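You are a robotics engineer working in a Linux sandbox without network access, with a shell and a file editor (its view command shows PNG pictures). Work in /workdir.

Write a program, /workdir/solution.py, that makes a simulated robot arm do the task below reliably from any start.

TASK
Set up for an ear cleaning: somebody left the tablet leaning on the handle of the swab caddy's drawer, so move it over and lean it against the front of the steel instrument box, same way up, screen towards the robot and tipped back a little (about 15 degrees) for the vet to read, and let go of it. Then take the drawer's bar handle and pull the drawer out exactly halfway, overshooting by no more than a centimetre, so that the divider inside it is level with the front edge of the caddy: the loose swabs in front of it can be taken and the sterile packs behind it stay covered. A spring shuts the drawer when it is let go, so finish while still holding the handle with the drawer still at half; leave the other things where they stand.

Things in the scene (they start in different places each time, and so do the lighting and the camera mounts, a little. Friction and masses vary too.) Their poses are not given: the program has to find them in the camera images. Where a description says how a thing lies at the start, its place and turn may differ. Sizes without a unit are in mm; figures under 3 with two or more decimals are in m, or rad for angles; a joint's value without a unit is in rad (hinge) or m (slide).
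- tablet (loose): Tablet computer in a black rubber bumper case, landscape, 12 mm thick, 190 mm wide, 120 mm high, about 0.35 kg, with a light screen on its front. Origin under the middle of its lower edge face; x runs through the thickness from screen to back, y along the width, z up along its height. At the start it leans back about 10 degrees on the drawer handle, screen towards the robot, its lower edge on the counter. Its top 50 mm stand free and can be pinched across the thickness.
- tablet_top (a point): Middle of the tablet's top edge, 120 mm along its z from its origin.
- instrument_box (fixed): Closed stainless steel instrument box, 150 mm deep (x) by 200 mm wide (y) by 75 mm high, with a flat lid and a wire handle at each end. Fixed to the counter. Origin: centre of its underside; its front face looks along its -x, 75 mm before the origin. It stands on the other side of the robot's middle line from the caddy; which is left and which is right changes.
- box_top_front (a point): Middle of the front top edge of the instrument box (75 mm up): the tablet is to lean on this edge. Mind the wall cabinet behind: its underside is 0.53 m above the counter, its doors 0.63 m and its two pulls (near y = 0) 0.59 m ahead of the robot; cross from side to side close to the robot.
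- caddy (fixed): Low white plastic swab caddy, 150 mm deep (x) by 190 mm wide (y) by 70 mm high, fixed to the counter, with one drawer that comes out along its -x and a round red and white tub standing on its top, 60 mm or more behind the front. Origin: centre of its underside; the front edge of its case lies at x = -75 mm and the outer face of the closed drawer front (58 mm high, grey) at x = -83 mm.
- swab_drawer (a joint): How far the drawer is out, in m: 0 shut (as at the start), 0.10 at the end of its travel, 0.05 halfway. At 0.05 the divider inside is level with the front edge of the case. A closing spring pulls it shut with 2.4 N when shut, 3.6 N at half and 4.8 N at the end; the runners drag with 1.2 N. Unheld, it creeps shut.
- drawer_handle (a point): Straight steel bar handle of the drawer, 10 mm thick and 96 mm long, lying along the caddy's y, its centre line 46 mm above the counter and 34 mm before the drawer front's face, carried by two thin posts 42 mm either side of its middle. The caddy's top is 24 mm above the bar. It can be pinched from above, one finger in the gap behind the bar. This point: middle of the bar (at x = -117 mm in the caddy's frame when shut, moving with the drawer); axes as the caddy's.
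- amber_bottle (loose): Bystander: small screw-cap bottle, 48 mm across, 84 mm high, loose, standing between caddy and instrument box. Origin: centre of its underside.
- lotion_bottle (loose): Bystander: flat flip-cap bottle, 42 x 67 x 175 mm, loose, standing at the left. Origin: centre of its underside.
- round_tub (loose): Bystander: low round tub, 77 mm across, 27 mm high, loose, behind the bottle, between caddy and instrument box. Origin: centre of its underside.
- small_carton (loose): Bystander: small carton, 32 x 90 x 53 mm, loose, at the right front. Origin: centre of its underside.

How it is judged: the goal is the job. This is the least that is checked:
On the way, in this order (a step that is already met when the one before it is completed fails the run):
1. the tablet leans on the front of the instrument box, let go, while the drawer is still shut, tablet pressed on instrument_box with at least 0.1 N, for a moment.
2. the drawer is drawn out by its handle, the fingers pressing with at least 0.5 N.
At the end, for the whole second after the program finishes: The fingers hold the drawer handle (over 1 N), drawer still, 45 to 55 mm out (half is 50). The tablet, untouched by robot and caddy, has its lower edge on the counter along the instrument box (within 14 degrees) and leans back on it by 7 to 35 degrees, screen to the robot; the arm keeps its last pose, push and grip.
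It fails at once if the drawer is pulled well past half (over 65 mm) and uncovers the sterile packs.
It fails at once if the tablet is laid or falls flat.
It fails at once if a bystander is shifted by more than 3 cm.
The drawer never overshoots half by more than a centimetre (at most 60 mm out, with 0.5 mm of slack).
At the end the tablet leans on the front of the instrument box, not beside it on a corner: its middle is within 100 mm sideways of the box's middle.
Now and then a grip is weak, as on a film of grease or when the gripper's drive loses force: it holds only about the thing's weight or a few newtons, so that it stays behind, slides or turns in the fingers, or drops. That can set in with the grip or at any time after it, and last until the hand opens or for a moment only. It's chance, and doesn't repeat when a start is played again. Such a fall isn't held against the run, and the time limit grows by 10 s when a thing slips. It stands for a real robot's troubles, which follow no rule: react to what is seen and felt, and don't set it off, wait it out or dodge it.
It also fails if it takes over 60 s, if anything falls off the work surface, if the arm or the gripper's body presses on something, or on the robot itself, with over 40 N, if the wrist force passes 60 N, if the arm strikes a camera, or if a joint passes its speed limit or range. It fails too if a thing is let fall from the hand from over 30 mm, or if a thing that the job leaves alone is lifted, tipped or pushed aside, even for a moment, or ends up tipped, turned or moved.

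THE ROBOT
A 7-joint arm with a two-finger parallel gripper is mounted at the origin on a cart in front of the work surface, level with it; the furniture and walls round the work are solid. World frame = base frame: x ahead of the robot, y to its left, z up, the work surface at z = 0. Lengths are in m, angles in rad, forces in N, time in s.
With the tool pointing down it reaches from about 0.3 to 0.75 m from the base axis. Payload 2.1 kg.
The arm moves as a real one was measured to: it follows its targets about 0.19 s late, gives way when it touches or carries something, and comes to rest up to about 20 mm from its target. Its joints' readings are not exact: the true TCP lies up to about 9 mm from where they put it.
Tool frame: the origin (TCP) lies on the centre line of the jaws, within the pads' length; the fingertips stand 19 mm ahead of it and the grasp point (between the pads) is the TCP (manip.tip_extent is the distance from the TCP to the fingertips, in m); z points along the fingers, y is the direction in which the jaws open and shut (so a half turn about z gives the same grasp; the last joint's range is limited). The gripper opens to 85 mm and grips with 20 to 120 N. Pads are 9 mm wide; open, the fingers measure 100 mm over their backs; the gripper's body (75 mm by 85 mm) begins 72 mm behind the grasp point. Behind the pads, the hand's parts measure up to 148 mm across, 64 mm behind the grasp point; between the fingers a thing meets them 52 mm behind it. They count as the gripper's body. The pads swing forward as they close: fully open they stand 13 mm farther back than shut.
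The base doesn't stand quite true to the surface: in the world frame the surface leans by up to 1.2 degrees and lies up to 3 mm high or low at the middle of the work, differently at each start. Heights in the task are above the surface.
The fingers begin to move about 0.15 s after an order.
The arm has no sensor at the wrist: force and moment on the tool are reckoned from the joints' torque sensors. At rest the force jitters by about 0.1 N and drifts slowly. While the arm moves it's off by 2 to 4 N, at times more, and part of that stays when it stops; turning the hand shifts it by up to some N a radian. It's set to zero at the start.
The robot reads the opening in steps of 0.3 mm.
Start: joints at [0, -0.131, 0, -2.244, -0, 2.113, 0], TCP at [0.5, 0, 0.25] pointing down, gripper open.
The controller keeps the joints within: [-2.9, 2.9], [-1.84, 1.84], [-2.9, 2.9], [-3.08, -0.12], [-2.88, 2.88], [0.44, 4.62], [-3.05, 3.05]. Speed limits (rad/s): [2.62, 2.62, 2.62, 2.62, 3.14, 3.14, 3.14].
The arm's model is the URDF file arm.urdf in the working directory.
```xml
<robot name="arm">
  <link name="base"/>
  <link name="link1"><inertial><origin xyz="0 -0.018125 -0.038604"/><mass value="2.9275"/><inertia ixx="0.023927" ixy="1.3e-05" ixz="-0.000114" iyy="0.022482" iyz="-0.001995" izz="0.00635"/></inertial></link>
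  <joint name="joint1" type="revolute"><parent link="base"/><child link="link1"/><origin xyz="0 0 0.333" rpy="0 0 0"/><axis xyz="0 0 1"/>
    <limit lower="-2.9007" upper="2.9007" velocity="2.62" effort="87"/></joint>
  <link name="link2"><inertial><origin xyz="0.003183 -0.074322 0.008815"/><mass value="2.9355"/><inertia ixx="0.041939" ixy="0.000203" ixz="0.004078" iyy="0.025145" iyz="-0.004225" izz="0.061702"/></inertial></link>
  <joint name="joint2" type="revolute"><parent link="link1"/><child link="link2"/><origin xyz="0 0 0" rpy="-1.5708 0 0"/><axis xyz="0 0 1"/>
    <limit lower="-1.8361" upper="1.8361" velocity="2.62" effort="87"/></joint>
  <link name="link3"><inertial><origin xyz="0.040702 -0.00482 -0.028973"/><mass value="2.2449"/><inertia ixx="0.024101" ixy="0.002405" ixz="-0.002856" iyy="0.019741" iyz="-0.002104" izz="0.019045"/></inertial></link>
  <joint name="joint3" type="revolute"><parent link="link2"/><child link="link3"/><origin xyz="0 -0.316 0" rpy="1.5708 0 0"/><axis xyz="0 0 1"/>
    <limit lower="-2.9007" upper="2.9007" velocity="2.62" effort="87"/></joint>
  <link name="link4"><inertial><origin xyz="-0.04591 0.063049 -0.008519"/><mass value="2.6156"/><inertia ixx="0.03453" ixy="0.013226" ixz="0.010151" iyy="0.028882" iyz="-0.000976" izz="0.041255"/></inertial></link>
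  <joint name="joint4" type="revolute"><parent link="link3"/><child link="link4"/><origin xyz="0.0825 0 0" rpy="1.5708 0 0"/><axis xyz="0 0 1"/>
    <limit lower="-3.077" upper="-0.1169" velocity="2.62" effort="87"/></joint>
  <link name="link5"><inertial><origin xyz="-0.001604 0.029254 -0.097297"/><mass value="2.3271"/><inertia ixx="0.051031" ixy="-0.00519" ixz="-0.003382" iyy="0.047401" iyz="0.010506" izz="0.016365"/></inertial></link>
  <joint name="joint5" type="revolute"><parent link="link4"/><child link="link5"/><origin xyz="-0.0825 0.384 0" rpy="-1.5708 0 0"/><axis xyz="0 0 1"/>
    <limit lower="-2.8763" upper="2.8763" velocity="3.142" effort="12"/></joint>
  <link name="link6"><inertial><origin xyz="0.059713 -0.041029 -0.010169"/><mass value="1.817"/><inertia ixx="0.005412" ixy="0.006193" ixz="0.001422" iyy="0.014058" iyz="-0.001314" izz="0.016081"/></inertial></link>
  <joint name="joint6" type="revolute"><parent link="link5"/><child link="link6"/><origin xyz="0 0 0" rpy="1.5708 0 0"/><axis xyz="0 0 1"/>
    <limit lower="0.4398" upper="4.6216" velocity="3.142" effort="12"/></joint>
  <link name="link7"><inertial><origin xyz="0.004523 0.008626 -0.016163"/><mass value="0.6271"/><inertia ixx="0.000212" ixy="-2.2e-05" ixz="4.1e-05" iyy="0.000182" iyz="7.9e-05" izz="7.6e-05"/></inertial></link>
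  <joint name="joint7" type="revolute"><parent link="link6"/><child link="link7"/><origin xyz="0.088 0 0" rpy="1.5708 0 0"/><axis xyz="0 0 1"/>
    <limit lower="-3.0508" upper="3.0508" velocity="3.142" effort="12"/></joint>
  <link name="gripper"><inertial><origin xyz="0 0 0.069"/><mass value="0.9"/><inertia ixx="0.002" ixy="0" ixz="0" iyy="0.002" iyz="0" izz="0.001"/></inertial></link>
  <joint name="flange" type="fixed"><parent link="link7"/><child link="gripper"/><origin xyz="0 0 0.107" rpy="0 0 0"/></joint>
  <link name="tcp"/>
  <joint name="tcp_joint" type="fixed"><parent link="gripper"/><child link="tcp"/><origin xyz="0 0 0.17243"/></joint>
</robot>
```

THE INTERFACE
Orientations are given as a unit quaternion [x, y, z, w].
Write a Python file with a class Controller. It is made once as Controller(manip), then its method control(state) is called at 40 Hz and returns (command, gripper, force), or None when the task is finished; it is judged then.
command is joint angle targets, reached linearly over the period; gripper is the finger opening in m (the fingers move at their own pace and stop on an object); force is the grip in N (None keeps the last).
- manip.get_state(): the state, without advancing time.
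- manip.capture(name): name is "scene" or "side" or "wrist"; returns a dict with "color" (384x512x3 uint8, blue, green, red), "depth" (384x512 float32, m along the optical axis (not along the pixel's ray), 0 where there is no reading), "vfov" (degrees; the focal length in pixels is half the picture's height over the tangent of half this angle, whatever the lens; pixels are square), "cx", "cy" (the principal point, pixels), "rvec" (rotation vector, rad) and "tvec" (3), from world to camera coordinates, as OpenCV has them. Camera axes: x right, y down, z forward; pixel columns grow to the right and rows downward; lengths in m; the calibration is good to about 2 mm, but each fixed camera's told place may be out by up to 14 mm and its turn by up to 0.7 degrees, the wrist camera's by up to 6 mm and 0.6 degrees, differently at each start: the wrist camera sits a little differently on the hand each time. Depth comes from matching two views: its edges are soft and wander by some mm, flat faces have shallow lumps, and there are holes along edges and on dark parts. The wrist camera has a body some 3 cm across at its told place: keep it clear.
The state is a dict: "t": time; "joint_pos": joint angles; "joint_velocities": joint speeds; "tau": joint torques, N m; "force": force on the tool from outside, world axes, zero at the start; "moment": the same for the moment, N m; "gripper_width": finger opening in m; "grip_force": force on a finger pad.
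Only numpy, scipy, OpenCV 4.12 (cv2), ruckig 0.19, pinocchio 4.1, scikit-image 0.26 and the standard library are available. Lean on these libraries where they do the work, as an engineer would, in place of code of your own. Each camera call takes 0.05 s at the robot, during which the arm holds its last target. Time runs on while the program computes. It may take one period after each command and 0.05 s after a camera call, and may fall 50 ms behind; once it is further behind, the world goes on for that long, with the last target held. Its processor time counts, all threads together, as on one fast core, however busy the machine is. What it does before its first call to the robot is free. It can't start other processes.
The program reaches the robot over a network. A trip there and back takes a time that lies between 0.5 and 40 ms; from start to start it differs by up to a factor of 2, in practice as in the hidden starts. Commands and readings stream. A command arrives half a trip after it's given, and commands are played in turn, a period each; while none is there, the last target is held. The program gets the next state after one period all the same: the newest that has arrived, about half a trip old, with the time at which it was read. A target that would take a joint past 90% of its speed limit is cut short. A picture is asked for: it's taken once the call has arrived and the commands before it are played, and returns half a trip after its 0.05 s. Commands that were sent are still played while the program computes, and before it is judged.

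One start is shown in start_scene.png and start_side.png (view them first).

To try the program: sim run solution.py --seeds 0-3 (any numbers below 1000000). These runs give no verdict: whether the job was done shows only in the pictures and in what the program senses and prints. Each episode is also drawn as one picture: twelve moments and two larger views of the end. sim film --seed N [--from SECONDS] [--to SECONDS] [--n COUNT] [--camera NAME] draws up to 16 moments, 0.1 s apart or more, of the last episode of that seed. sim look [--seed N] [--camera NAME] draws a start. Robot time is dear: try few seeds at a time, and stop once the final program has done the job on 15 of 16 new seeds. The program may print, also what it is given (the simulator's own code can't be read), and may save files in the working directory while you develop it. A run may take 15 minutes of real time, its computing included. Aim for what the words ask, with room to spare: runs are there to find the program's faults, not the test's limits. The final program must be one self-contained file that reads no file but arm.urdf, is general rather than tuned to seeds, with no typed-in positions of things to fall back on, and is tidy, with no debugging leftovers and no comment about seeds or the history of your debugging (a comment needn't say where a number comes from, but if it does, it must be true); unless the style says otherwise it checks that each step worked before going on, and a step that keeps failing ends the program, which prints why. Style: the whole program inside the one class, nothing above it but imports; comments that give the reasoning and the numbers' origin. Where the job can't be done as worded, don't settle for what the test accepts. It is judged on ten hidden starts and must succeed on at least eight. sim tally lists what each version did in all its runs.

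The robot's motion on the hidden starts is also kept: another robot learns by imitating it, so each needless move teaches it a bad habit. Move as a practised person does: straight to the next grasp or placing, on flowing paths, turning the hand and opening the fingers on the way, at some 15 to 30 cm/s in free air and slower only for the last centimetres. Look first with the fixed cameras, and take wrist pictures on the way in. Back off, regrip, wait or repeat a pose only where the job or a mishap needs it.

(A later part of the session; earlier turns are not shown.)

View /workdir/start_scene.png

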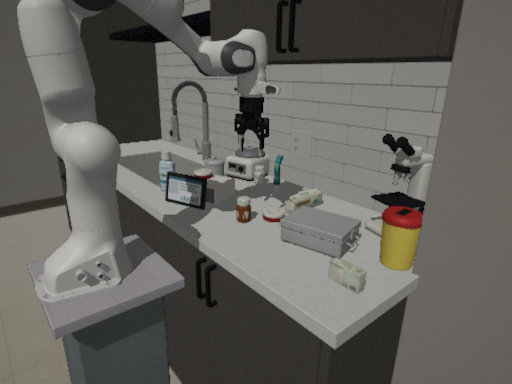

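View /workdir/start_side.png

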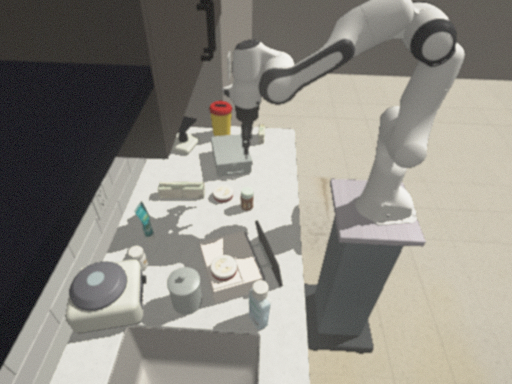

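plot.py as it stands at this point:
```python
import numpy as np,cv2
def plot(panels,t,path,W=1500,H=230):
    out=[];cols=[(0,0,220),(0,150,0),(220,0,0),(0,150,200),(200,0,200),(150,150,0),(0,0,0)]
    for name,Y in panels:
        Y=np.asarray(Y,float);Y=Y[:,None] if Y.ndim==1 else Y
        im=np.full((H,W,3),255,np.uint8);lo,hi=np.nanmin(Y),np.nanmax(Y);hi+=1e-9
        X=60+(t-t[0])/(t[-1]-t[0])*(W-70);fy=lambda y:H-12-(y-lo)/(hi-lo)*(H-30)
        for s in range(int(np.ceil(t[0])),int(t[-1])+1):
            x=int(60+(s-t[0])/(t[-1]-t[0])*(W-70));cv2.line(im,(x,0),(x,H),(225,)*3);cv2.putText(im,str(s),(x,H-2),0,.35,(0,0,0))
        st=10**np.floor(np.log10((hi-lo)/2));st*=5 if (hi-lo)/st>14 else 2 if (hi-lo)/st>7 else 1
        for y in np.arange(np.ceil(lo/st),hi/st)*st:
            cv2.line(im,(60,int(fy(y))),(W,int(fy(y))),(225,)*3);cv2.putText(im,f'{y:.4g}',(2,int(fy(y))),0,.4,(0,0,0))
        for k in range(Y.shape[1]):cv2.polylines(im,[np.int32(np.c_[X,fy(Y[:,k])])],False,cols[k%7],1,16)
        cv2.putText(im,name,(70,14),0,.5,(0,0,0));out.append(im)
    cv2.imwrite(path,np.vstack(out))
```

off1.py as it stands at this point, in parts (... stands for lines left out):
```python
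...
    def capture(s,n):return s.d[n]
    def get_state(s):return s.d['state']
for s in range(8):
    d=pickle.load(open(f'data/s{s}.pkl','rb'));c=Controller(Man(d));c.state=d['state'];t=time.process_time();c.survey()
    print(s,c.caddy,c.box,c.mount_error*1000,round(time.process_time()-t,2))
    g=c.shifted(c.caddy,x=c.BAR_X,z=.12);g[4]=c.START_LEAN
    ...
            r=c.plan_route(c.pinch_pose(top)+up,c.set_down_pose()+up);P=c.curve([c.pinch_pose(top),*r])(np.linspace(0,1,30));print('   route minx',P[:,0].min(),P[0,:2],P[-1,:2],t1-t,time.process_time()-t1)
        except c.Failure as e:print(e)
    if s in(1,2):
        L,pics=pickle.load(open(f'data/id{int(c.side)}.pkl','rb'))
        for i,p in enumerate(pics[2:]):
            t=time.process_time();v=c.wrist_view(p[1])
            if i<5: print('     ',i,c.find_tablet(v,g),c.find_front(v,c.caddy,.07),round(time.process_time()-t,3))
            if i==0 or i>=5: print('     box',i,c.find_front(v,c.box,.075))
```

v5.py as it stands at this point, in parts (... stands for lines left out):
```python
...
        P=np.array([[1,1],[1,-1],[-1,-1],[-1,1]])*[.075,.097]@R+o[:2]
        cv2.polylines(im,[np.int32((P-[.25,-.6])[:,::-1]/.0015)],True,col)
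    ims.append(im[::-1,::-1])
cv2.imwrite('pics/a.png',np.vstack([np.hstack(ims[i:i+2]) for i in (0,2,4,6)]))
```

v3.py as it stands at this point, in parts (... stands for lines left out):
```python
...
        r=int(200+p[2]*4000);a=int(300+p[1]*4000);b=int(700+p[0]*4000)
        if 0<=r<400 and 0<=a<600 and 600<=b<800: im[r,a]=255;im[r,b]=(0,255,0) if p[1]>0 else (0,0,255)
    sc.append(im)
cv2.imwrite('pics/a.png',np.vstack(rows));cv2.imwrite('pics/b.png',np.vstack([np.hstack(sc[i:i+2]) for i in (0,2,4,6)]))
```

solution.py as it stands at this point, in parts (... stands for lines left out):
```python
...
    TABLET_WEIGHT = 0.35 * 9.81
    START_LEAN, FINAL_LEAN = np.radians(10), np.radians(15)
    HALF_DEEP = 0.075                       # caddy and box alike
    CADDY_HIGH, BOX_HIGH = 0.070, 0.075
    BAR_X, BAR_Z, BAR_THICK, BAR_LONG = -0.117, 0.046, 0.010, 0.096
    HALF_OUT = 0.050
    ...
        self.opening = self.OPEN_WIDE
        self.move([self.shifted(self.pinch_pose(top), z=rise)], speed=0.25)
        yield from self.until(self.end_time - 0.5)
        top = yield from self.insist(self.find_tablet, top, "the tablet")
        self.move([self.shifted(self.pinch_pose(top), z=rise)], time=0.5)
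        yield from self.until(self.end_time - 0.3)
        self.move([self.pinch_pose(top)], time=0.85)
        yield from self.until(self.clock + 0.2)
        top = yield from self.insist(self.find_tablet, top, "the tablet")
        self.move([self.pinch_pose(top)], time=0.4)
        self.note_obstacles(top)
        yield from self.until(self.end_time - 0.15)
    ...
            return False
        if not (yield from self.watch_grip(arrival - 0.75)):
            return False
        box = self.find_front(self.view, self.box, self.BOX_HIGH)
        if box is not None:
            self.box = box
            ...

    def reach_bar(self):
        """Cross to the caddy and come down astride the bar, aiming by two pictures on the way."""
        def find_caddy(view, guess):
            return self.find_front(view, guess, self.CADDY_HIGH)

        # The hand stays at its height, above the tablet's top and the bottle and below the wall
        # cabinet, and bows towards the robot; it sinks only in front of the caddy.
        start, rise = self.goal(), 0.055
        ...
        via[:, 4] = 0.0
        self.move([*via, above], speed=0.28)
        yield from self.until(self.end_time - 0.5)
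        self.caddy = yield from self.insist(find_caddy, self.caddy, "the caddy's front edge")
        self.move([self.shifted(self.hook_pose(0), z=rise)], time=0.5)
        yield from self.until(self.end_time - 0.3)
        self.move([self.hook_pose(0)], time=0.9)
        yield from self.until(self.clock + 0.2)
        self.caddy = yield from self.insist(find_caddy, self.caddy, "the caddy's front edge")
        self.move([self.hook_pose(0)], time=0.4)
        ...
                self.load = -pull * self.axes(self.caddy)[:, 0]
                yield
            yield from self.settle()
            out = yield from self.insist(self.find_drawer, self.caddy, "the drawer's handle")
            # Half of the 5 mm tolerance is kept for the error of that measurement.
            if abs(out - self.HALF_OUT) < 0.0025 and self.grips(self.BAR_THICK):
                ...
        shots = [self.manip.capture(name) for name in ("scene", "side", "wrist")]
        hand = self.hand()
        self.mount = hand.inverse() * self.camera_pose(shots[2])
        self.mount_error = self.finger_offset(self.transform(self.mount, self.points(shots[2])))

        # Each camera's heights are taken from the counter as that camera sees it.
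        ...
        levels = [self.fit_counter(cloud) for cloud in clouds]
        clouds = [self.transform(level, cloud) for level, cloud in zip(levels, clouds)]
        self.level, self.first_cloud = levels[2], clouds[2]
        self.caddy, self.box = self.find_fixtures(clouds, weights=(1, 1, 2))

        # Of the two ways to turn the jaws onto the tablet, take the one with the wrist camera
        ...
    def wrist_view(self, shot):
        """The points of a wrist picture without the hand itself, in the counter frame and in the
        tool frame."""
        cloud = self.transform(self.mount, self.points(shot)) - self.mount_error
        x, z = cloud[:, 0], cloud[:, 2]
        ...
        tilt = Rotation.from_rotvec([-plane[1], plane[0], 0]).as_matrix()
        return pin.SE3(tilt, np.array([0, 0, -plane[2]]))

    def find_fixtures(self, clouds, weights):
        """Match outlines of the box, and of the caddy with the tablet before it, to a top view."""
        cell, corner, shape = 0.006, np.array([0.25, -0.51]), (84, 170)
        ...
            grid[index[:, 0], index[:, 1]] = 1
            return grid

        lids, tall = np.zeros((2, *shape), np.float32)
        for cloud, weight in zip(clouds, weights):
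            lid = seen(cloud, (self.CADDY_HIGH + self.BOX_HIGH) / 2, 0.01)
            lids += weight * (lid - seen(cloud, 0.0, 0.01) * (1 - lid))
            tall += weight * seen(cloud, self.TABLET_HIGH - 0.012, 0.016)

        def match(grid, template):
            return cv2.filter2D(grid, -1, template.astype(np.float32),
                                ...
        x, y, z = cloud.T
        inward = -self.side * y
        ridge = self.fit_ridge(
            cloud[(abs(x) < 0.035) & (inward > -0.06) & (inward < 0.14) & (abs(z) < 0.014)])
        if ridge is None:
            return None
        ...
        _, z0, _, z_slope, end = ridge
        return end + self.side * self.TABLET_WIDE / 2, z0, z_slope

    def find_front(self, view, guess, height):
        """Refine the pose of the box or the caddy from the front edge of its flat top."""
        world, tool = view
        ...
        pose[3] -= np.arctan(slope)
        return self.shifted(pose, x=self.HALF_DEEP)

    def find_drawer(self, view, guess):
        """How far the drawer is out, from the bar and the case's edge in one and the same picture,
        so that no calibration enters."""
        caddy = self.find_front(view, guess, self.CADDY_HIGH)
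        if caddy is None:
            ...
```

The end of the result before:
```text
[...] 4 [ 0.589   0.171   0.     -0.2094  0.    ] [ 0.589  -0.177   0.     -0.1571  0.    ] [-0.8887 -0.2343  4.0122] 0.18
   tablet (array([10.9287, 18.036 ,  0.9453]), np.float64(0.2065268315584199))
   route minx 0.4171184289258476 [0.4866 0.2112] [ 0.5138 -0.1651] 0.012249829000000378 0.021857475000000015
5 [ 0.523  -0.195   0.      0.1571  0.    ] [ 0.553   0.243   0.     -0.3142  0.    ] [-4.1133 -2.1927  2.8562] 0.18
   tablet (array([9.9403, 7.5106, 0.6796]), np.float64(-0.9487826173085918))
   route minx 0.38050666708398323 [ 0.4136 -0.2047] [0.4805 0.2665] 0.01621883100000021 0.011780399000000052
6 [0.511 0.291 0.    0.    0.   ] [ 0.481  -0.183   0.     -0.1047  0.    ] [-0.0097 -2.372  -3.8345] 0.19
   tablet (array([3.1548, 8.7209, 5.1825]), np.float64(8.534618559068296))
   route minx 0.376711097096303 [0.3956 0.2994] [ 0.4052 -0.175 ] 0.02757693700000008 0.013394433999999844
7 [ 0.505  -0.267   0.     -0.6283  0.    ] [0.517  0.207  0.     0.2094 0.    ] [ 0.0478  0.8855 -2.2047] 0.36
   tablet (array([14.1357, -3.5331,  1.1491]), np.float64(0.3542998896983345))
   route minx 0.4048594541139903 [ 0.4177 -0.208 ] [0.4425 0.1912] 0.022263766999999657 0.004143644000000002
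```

```bash
cd /workdir; cat > off2.py <<'E'
exec(open('off1.py').read().split('for s in')[0])
import cv2
ims=[]
def scat(x,z,x0,z0,sc=5000,W=600,H=450):
    im=np.zeros((H,W,3),np.uint8)
    for k in np.arange(-.3,.3,.01):
        cv2.line(im,(int((k-x0)*sc),0),(int((k-x0)*sc),H),(50,50,50));cv2.line(im,(0,H-int((k-z0)*sc)),(W,H-int((k-z0)*sc)),(50,50,50))
        cv2.putText(im,f'{k*1000:.0f}',(int((k-x0)*sc),12),0,.35,(0,255,0));cv2.putText(im,f'{k*1000:.0f}',(0,H-int((k-z0)*sc)),0,.35,(0,255,0))
    a=((x-x0)*sc).astype(int);b=H-((z-z0)*sc).astype(int);k=(a>=0)&(a<W)&(b>=0)&(b<H);im[b[k],a[k]]=255;return im
if __name__=='__main__':
  for s in(1,2):
    d=pickle.load(open(f'data/s{s}.pkl','rb'));c=Controller(Man(d));c.state=d['state'];c.survey()
    L,pics=pickle.load(open(f'data/id{int(c.side)}.pkl','rb'))
    g=c.shifted(c.caddy,x=c.BAR_X,z=.12);g[4]=c.START_LEAN
    row=[]
    for i in(3,4):
        v=c.wrist_view(pics[2+i][1]);top=c.find_tablet(v,g);top[4]=0;top[2]=0
        p=c.local(v[0],top);p=p[abs(p[:,1])<.08];row.append(scat(p[:,0],p[:,2],-.04,.04))
    v=c.wrist_view(pics[8][1]);b=c.find_front(v,c.box,.075);p=c.local(v[0],b);p=p[abs(p[:,1])<.08];row.append(scat(p[:,0],p[:,2],-.12,.0))
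    ims.append(np.hstack(row))
  cv2.imwrite('pics/a.png',np.vstack(ims))
E
python3 off2.py
```

View /workdir/pics/a.png

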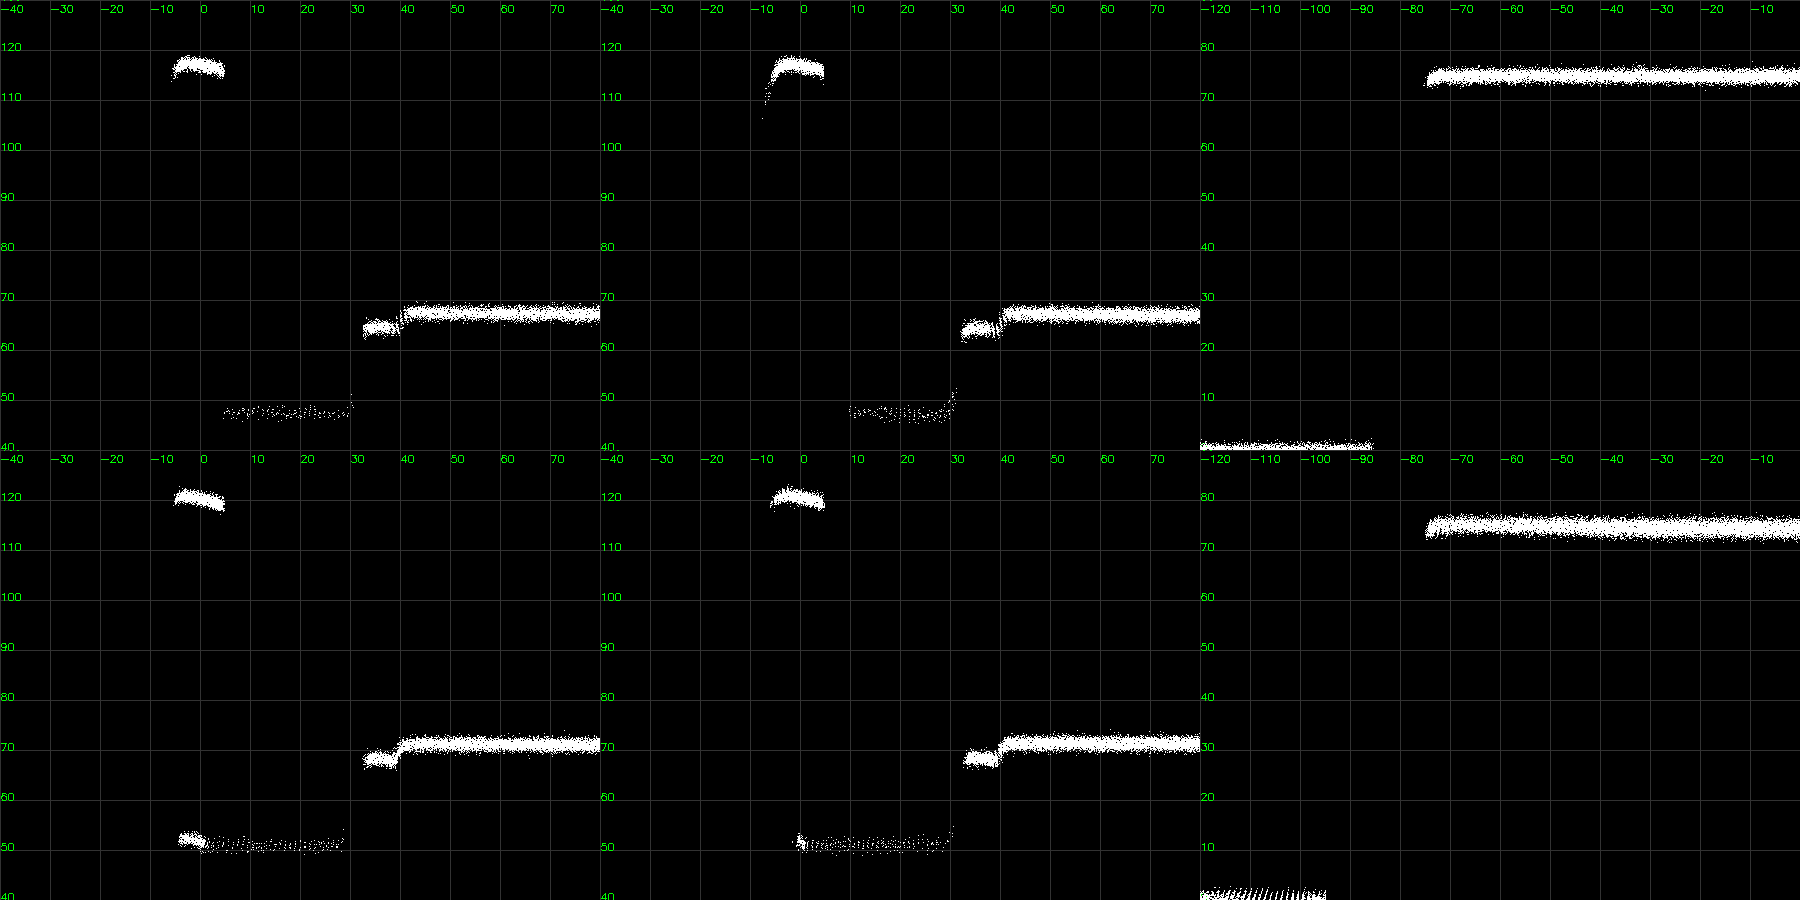

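```bash
cd /workdir; python3 - <<'E'
s=open('solution.py').read()
def rep(a,b,n=1):
    global s
    assert s.count(a)>=1,a
    s=s.replace(a,b)
rep('''        lids, tall = np.zeros((2, *shape), np.float32)
        for cloud, weight in zip(clouds, weights):
            lid = seen(cloud, (self.CADDY_HIGH + self.BOX_HIGH) / 2, 0.01)
            lids += weight * (lid - seen(cloud, 0.0, 0.01) * (1 - lid))
            tall += weight * seen(cloud, self.TABLET_HIGH - 0.012, 0.016)
''','''        def top_view(cloud):    # +1 at lid height, -1 on bare counter; and the tablet's top band
            lid = seen(cloud, (self.CADDY_HIGH + self.BOX_HIGH) / 2, 0.01)
            return np.array([lid - seen(cloud, 0.0, 0.01) * (1 - lid),
                             seen(cloud, self.TABLET_HIGH - 0.012, 0.016)])

        # A fixed camera may be out by 30 mm at the counter: slide its view onto the wrist's.
        wrist = top_view(wrist_cloud)
        total, slack = 2 * wrist, 6
        for view in map(top_view, fixed_clouds):
            fit = cv2.matchTemplate(wrist[0], view[0, slack:-slack, slack:-slack], cv2.TM_CCORR)
            shift = np.subtract(np.unravel_index(fit.argmax(), fit.shape), slack)
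            total += np.roll(view, shift, axis=(1, 2))
        lids, tall = total
''')
rep('def find_fixtures(self, clouds, weights)','def find_fixtures(self, fixed_clouds, wrist_cloud)')
rep('self.find_fixtures(clouds, weights=(1, 1, 2))','self.find_fixtures(clouds[:2], clouds[2])')
rep('(abs(x) < 0.035) & (inward > -0.06) & (inward < 0.14) & (abs(z) < 0.014)','(abs(x) < 0.045) & (inward > -0.06) & (inward < 0.14) & (abs(z) < 0.016)')
a=s.index('    def find_front');b=s.index('    def find_drawer')
s=s[:a]+'''    def find_front(self, cloud, guess, height, front, band):
        """Refine a fixture's pose from the edge of its flat top, `front` m before its centre.
        What lies less than `band` below the top counts as part of it."""
        cloud = self.local(cloud, guess)
        x, y, z = cloud.T
        near = (abs(x + front) < 0.035) & (abs(y) < 0.075) & (abs(z - height) < 0.015)
        inside = near & (x > 0.02 - front)
        if inside.sum() < 200:
            return None
        top = np.median(z[inside])
        edge = [(np.partition(part[:, 0], 2)[2], part[:, 1].mean())
                for part in self.slices(cloud[near & (z > top - band) & (z < top + 0.003)])]
        if len(edge) < 8:
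            return None
        x, y = np.transpose(edge)
        slope, x0 = siegelslopes(x, y)
        if np.median(abs(x - x0 - slope * y)) > 0.0015 or abs(slope) > 0.25:
            return None
        # The edge filter takes about half a millimetre off the outline.
        pose = self.shifted(guess, x=x0 - 0.0005, z=top - height)
        pose[3] -= np.arctan(slope)
        return self.shifted(pose, x=front)

    def find_box(self, view, guess):
        # The held tablet, in the plane of the jaws, must not be taken for the box's edge.
        cloud = view[0][abs(view[1][:, 1]) > 0.009]
        return self.find_front(cloud, guess, self.BOX_HIGH, self.HALF_DEEP, band=0.006)

    def find_caddy(self, view, guess):
        # Shut, the drawer's front is seen only 3 mm below the case's top and forms its outline.
        return self.find_front(view[0], guess, self.CADDY_HIGH, self.DRAWER_FACE, band=0.006)

'''+s[b:]
rep('''    CADDY_HIGH, BOX''','''    DRAWER_FACE = 0.083
    CADDY_HIGH, BOX''')
rep('self.find_front(self.view, self.box, self.BOX_HIGH)','self.find_box(self.view, self.box)')
rep('''self.insist(
            lambda view, guess: self.find_front(view, guess, self.BOX_HIGH),
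            self.box, "the box's front edge", self.view)''','''self.insist(self.find_box, self.box, "the box", self.view)''')
rep('''        def find_caddy(view, guess):
            return self.find_front(view, guess, self.CADDY_HIGH)

''','')
rep('''self.insist(find_caddy, self.caddy, "the caddy's front edge")''','''self.insist(self.find_caddy, self.caddy, "the caddy")''')
rep('self.find_front(view, guess, self.CADDY_HIGH)','self.find_front(view[0], guess, self.CADDY_HIGH, self.HALF_DEEP, band=0.0025)')
open('solution.py','w').write(s)
E
sed -i 's/c.find_front(v,c.caddy,.07)/c.find_caddy(v,c.caddy)/; s/c.find_front(v,c.box,.075)/c.find_box(v,c.box)/' off1.py off2.py
OMP_NUM_THREADS=1 OPENBLAS_NUM_THREADS=1 python3 off1.py
cat > wrap.txt <<'E'

import pickle as _pk
_Base = Controller
class _Man:
    def __init__(s, m, c): s.m, s.c, s.tip_extent = m, c, m.tip_extent
    def get_state(s): return s.m.get_state()
    def capture(s, n):
        x = s.m.capture(n); s.c.pics.append((n, x, s.c.state)); return x
class Controller(_Base):
    def __init__(s, m):
        s.pics, s.log, s.notes = [], [], []
        super().__init__(_Man(m, s))
        for n in ('find_tablet','find_held','find_box','find_caddy','find_drawer'):
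            def f(*a, g=getattr(s, n), n=n):
                r = g(*a); s.notes.append((s.state['t'], n, None if r is None else np.array(r).copy())); return r
            setattr(s, n, f)
    def control(s, st):
        r = super().control(st)
        if r is not None:
            s.log.append(dict(st, cmd=r[0], op=r[1], clock=s.clock, plan=s.planned(s.clock), hand=s.hand().homogeneous, trim=s.trim.copy()))
        else:
            for n in ('scene','side','wrist'): s.manip.capture(n)
            keep = {k: v for k, v in vars(s).items() if k in ('level','mount','mount_error','caddy','box','side','held_at','obstacles')}
            name = 'data/r%d.pkl' % int(abs(s.pics[0][1]['tvec'][0])*1e6)
            _pk.dump((s.log, s.pics, s.notes, keep), open(name, 'wb')); print(name)
        return r
E
cat > dev.sh <<'E'
#!/bin/bash
cd /workdir; cat solution.py wrap.txt $2 > dev.py; sim run dev.py --seeds $1 | tee last.txt
python3 - <<'P'
import re,os
seed=None
for l in open('last.txt'):
    m=re.match(r'seed (\d+):',l)
    if m: seed=m[1]
    m=re.search(r'data/r\d+.pkl',l)
    if m: os.rename(m[0],f'data/run{seed}.pkl')
P
E
chmod +x dev.sh
cat > show.py <<'E'
import sys,pickle,numpy as np,cv2
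from plot import plot
np.set_printoptions(suppress=True,linewidth=150,precision=4)
L,pics,notes,K=pickle.load(open(f'data/run{sys.argv[1]}.pkl','rb'))
g=lambda k:np.array([l[k] for l in L]);t=g('t');t[0]=t[1]-.025
for n in notes:print(round(n[0],2),*n[1:])
H=g('hand')[:,:3,3];P=g('plan');ck=g('clock')
PD=np.array([np.interp(t-.125,ck,P[:,j]) for j in range(3)]).T
sp=np.linalg.norm(np.gradient(H,t,axis=0),axis=1)
plot([('pos',H),('z',np.c_[H[:,2],PD[:,2]].clip(0,.17)),('err mm',(H-PD)*1000),('speed',sp),('force',g('force')),('moment',g('moment')),('width',np.c_[g('gripper_width'),g('op')].clip(0,.05)),('grip',g('grip_force'))],t,'pics/a.png',H=190)
ims=[p[1]['color'].copy() for p in pics[2:]]
for im,p in zip(ims,pics[2:]):cv2.putText(im,f"{p[2]['t']:.2f}",(5,20),0,.7,(0,0,255),2)
while len(ims)%4:ims.append(ims[0]*0)
cv2.imwrite('pics/b.png',np.vstack([np.hstack(ims[i:i+4]) for i in range(0,len(ims),4)]))
E
```

```bash
cd /workdir; ./dev.sh 1; python3 show.py 1
```

```text
0 [ 0.487   0.231   0.     -0.4712  0.    ] [ 0.517  -0.099   0.      0.1571  0.    ] [ 2.924  -2.3793 -2.0217] 0.24
   tablet (array([14.317 ,  3.2999, -0.4474]), np.float64(-1.318069454828812))
   route minx 0.3275931139739092 [0.3946 0.2818] [ 0.4418 -0.1109] 0.028650228999999916 0.03468846500000011
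1 [ 0.535  -0.189   0.      0.6283  0.    ] [0.499 0.195 0.    0.    0.   ] [ 2.3542  3.1604 -0.8955] 0.22
   tablet (array([ 0.8612, -8.1074, -1.469 ]), np.float64(-1.7149621599988758))
   route minx 0.34498106043317994 [ 0.4436 -0.2654] [0.4228 0.195 ] 0.02766025300000008 0.032771895999999856
      0 [ 0.4456 -0.264   0.1184  0.5984  0.1745] [ 0.5367 -0.1902  0.      0.6044  0.    ] 0.033
     box 0 [ 0.502   0.1902 -0.0001 -0.0637  0.    ]
      1 [ 0.4443 -0.2652  0.1185  0.6031  0.1745] [ 0.5358 -0.1909 -0.0006  0.6038  0.    ] 0.027
      2 [ 0.4429 -0.2672  0.1175  0.6065  0.1745] [ 0.5327 -0.1924 -0.0022  0.6113  0.    ] 0.024
      3 [ 0.443  -0.2682  0.117   0.6041  0.1745] [ 0.5322 -0.1924 -0.0025  0.6151  0.    ] 0.024
      4 [ 0.443  -0.2687  0.1169  0.6039  0.1745] [ 0.5314 -0.1929 -0.0028  0.6151  0.    ] 0.023
     box 5 [ 0.4984  0.191   0.0024 -0.0538  0.    ]
     box 6 [ 0.4991  0.1908  0.0027 -0.0562  0.    ]
     box 7 [ 0.4991  0.1915  0.0025 -0.0462  0.    ]
2 [ 0.547   0.189   0.     -0.3142  0.    ] [ 0.559  -0.183   0.     -0.2618  0.    ] [ 4.3456 -1.5791  0.6237] 0.23
   tablet (array([12.0076,  1.0565,  1.1107]), np.float64(-0.77012799367888))
   route minx 0.37256976946912557 [0.4452 0.2232] [ 0.4854 -0.1633] 0.025952156999999865 0.03180611600000005
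      0 [ 0.4475  0.2224  0.119  -0.3276  0.1745] [ 0.5589  0.183   0.0001 -0.3384  0.    ] 0.031
     box 0 [ 0.5619 -0.1849  0.     -0.2758  0.    ]
      1 [ 0.4456  0.2238  0.12   -0.3342  0.1745] [ 0.5567  0.1823  0.001  -0.3551  0.    ] 0.028
      2 [ 0.4447  0.2263  0.1205 -0.3327  0.1745] [ 0.554   0.1843  0.0013 -0.3417  0.    ] 0.024
      3 [ 0.4448  0.227   0.1204 -0.3316  0.1745] [ 0.5535  0.184   0.0013 -0.3467  0.    ] 0.025
      4 [ 0.4441  0.226   0.1206 -0.3337  0.1745] [ 0.5529  0.1847  0.0015 -0.3413  0.    ] 0.024
     box 5 [ 0.5608 -0.185  -0.0002 -0.2818  0.    ]
     box 6 [ 0.5621 -0.1855 -0.0008 -0.2838  0.    ]
     box 7 [ 0.5617 -0.1854 -0.001  -0.2834  0.    ]
3 [ 0.559 -0.273  0.     0.     0.   ] [ 0.559   0.255   0.     -0.2094  0.    ] [-0.3624 -0.6717 -2.6479] 0.22
   tablet (array([ 3.638 , -1.7189, -0.4934]), np.float64(3.14517387839143))
   route minx 0.40982283473751313 [ 0.4431 -0.2749] [0.4845 0.2708] 0.022823793999999786 0.013587950000000237
4 [ 0.589   0.171   0.     -0.2094  0.    ] [ 0.589  -0.183   0.     -0.2094  0.    ] [-0.8887 -0.2343  4.0122] 0.22
   tablet (array([10.9287, 18.036 ,  0.9453]), np.float64(0.2065268315584199))
there is no clear way for the tablet to the box
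5 [ 0.529  -0.201   0.      0.1571  0.    ] [ 0.553   0.237   0.     -0.2618  0.    ] [-4.1133 -2.1927  2.8562] 0.22
   tablet (array([ 5.0079, 14.3753, -0.1208]), np.float64(-0.8784631662034965))
   route minx 0.3801281994663397 [ 0.4136 -0.2047] [0.4794 0.2567] 0.023731080999999765 0.01649133100000011
6 [0.517 0.291 0.    0.    0.   ] [ 0.487  -0.183   0.     -0.1047  0.    ] [-0.0097 -2.372  -3.8345] 0.22
   tablet (array([-2.754 ,  8.7209,  4.1407]), np.float64(8.534618559068289))
   route minx 0.3798095583538583 [0.3956 0.2994] [ 0.4112 -0.175 ] 0.026547058000000234 0.004126077000000006
7 [ 0.511  -0.273   0.     -0.6283  0.    ] [0.517  0.207  0.     0.1571 0.    ] [ 0.0478  0.8855 -2.2047] 0.23
   tablet (array([ 5.8382, -2.2086, -0.3036]), np.float64(0.38197655512808265))
   route minx 0.39572541905550634 [ 0.4177 -0.2079] [0.4418 0.1951] 0.022968518999999965 0.004831827999999927
```

```text
seed 1: ran (14.17 s, 0.07 s of it while the program computed)
  peaks (forces smoothed over 0.04 s; joint_speed as a share of its limit): {'wrist_N': 5.63, 'joint_speed': 0.34}
  printed:
    Done: the tablet leans on the box; the drawer is 48 mm out.
    data/r374096.pkl
seed 1 drawn, picture: /workdir/pics/film_11_1.png
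1 run
1.7 find_tablet [ 0.4437 -0.2661  0.1178  0.6044  0.1745]
2.22 find_tablet [ 0.4433 -0.2674  0.1169  0.6056  0.1745]
3.73 find_held [ 0.0024  0.0139 -0.0053]
5.94 find_held [ 0.0024  0.0139 -0.0052]
5.94 find_box [ 0.496   0.1908  0.0029 -0.0562  0.    ]
6.43 find_held [ 0.0024  0.0138 -0.0035]
6.43 find_box [ 0.4987  0.1915  0.0028 -0.045   0.    ]
7.74 find_tablet [ 0.4257  0.1926  0.1202 -0.0603  0.2618]
9.73 find_caddy [ 0.5326 -0.1928 -0.0014  0.6084  0.    ]
10.22 find_caddy [ 0.5312 -0.193  -0.0025  0.6165  0.    ]
12.62 find_drawer 0.04753052736652748
```

View /workdir/pics/film_11_1.png

View /workdir/pics/a.png

View /workdir/pics/b.png

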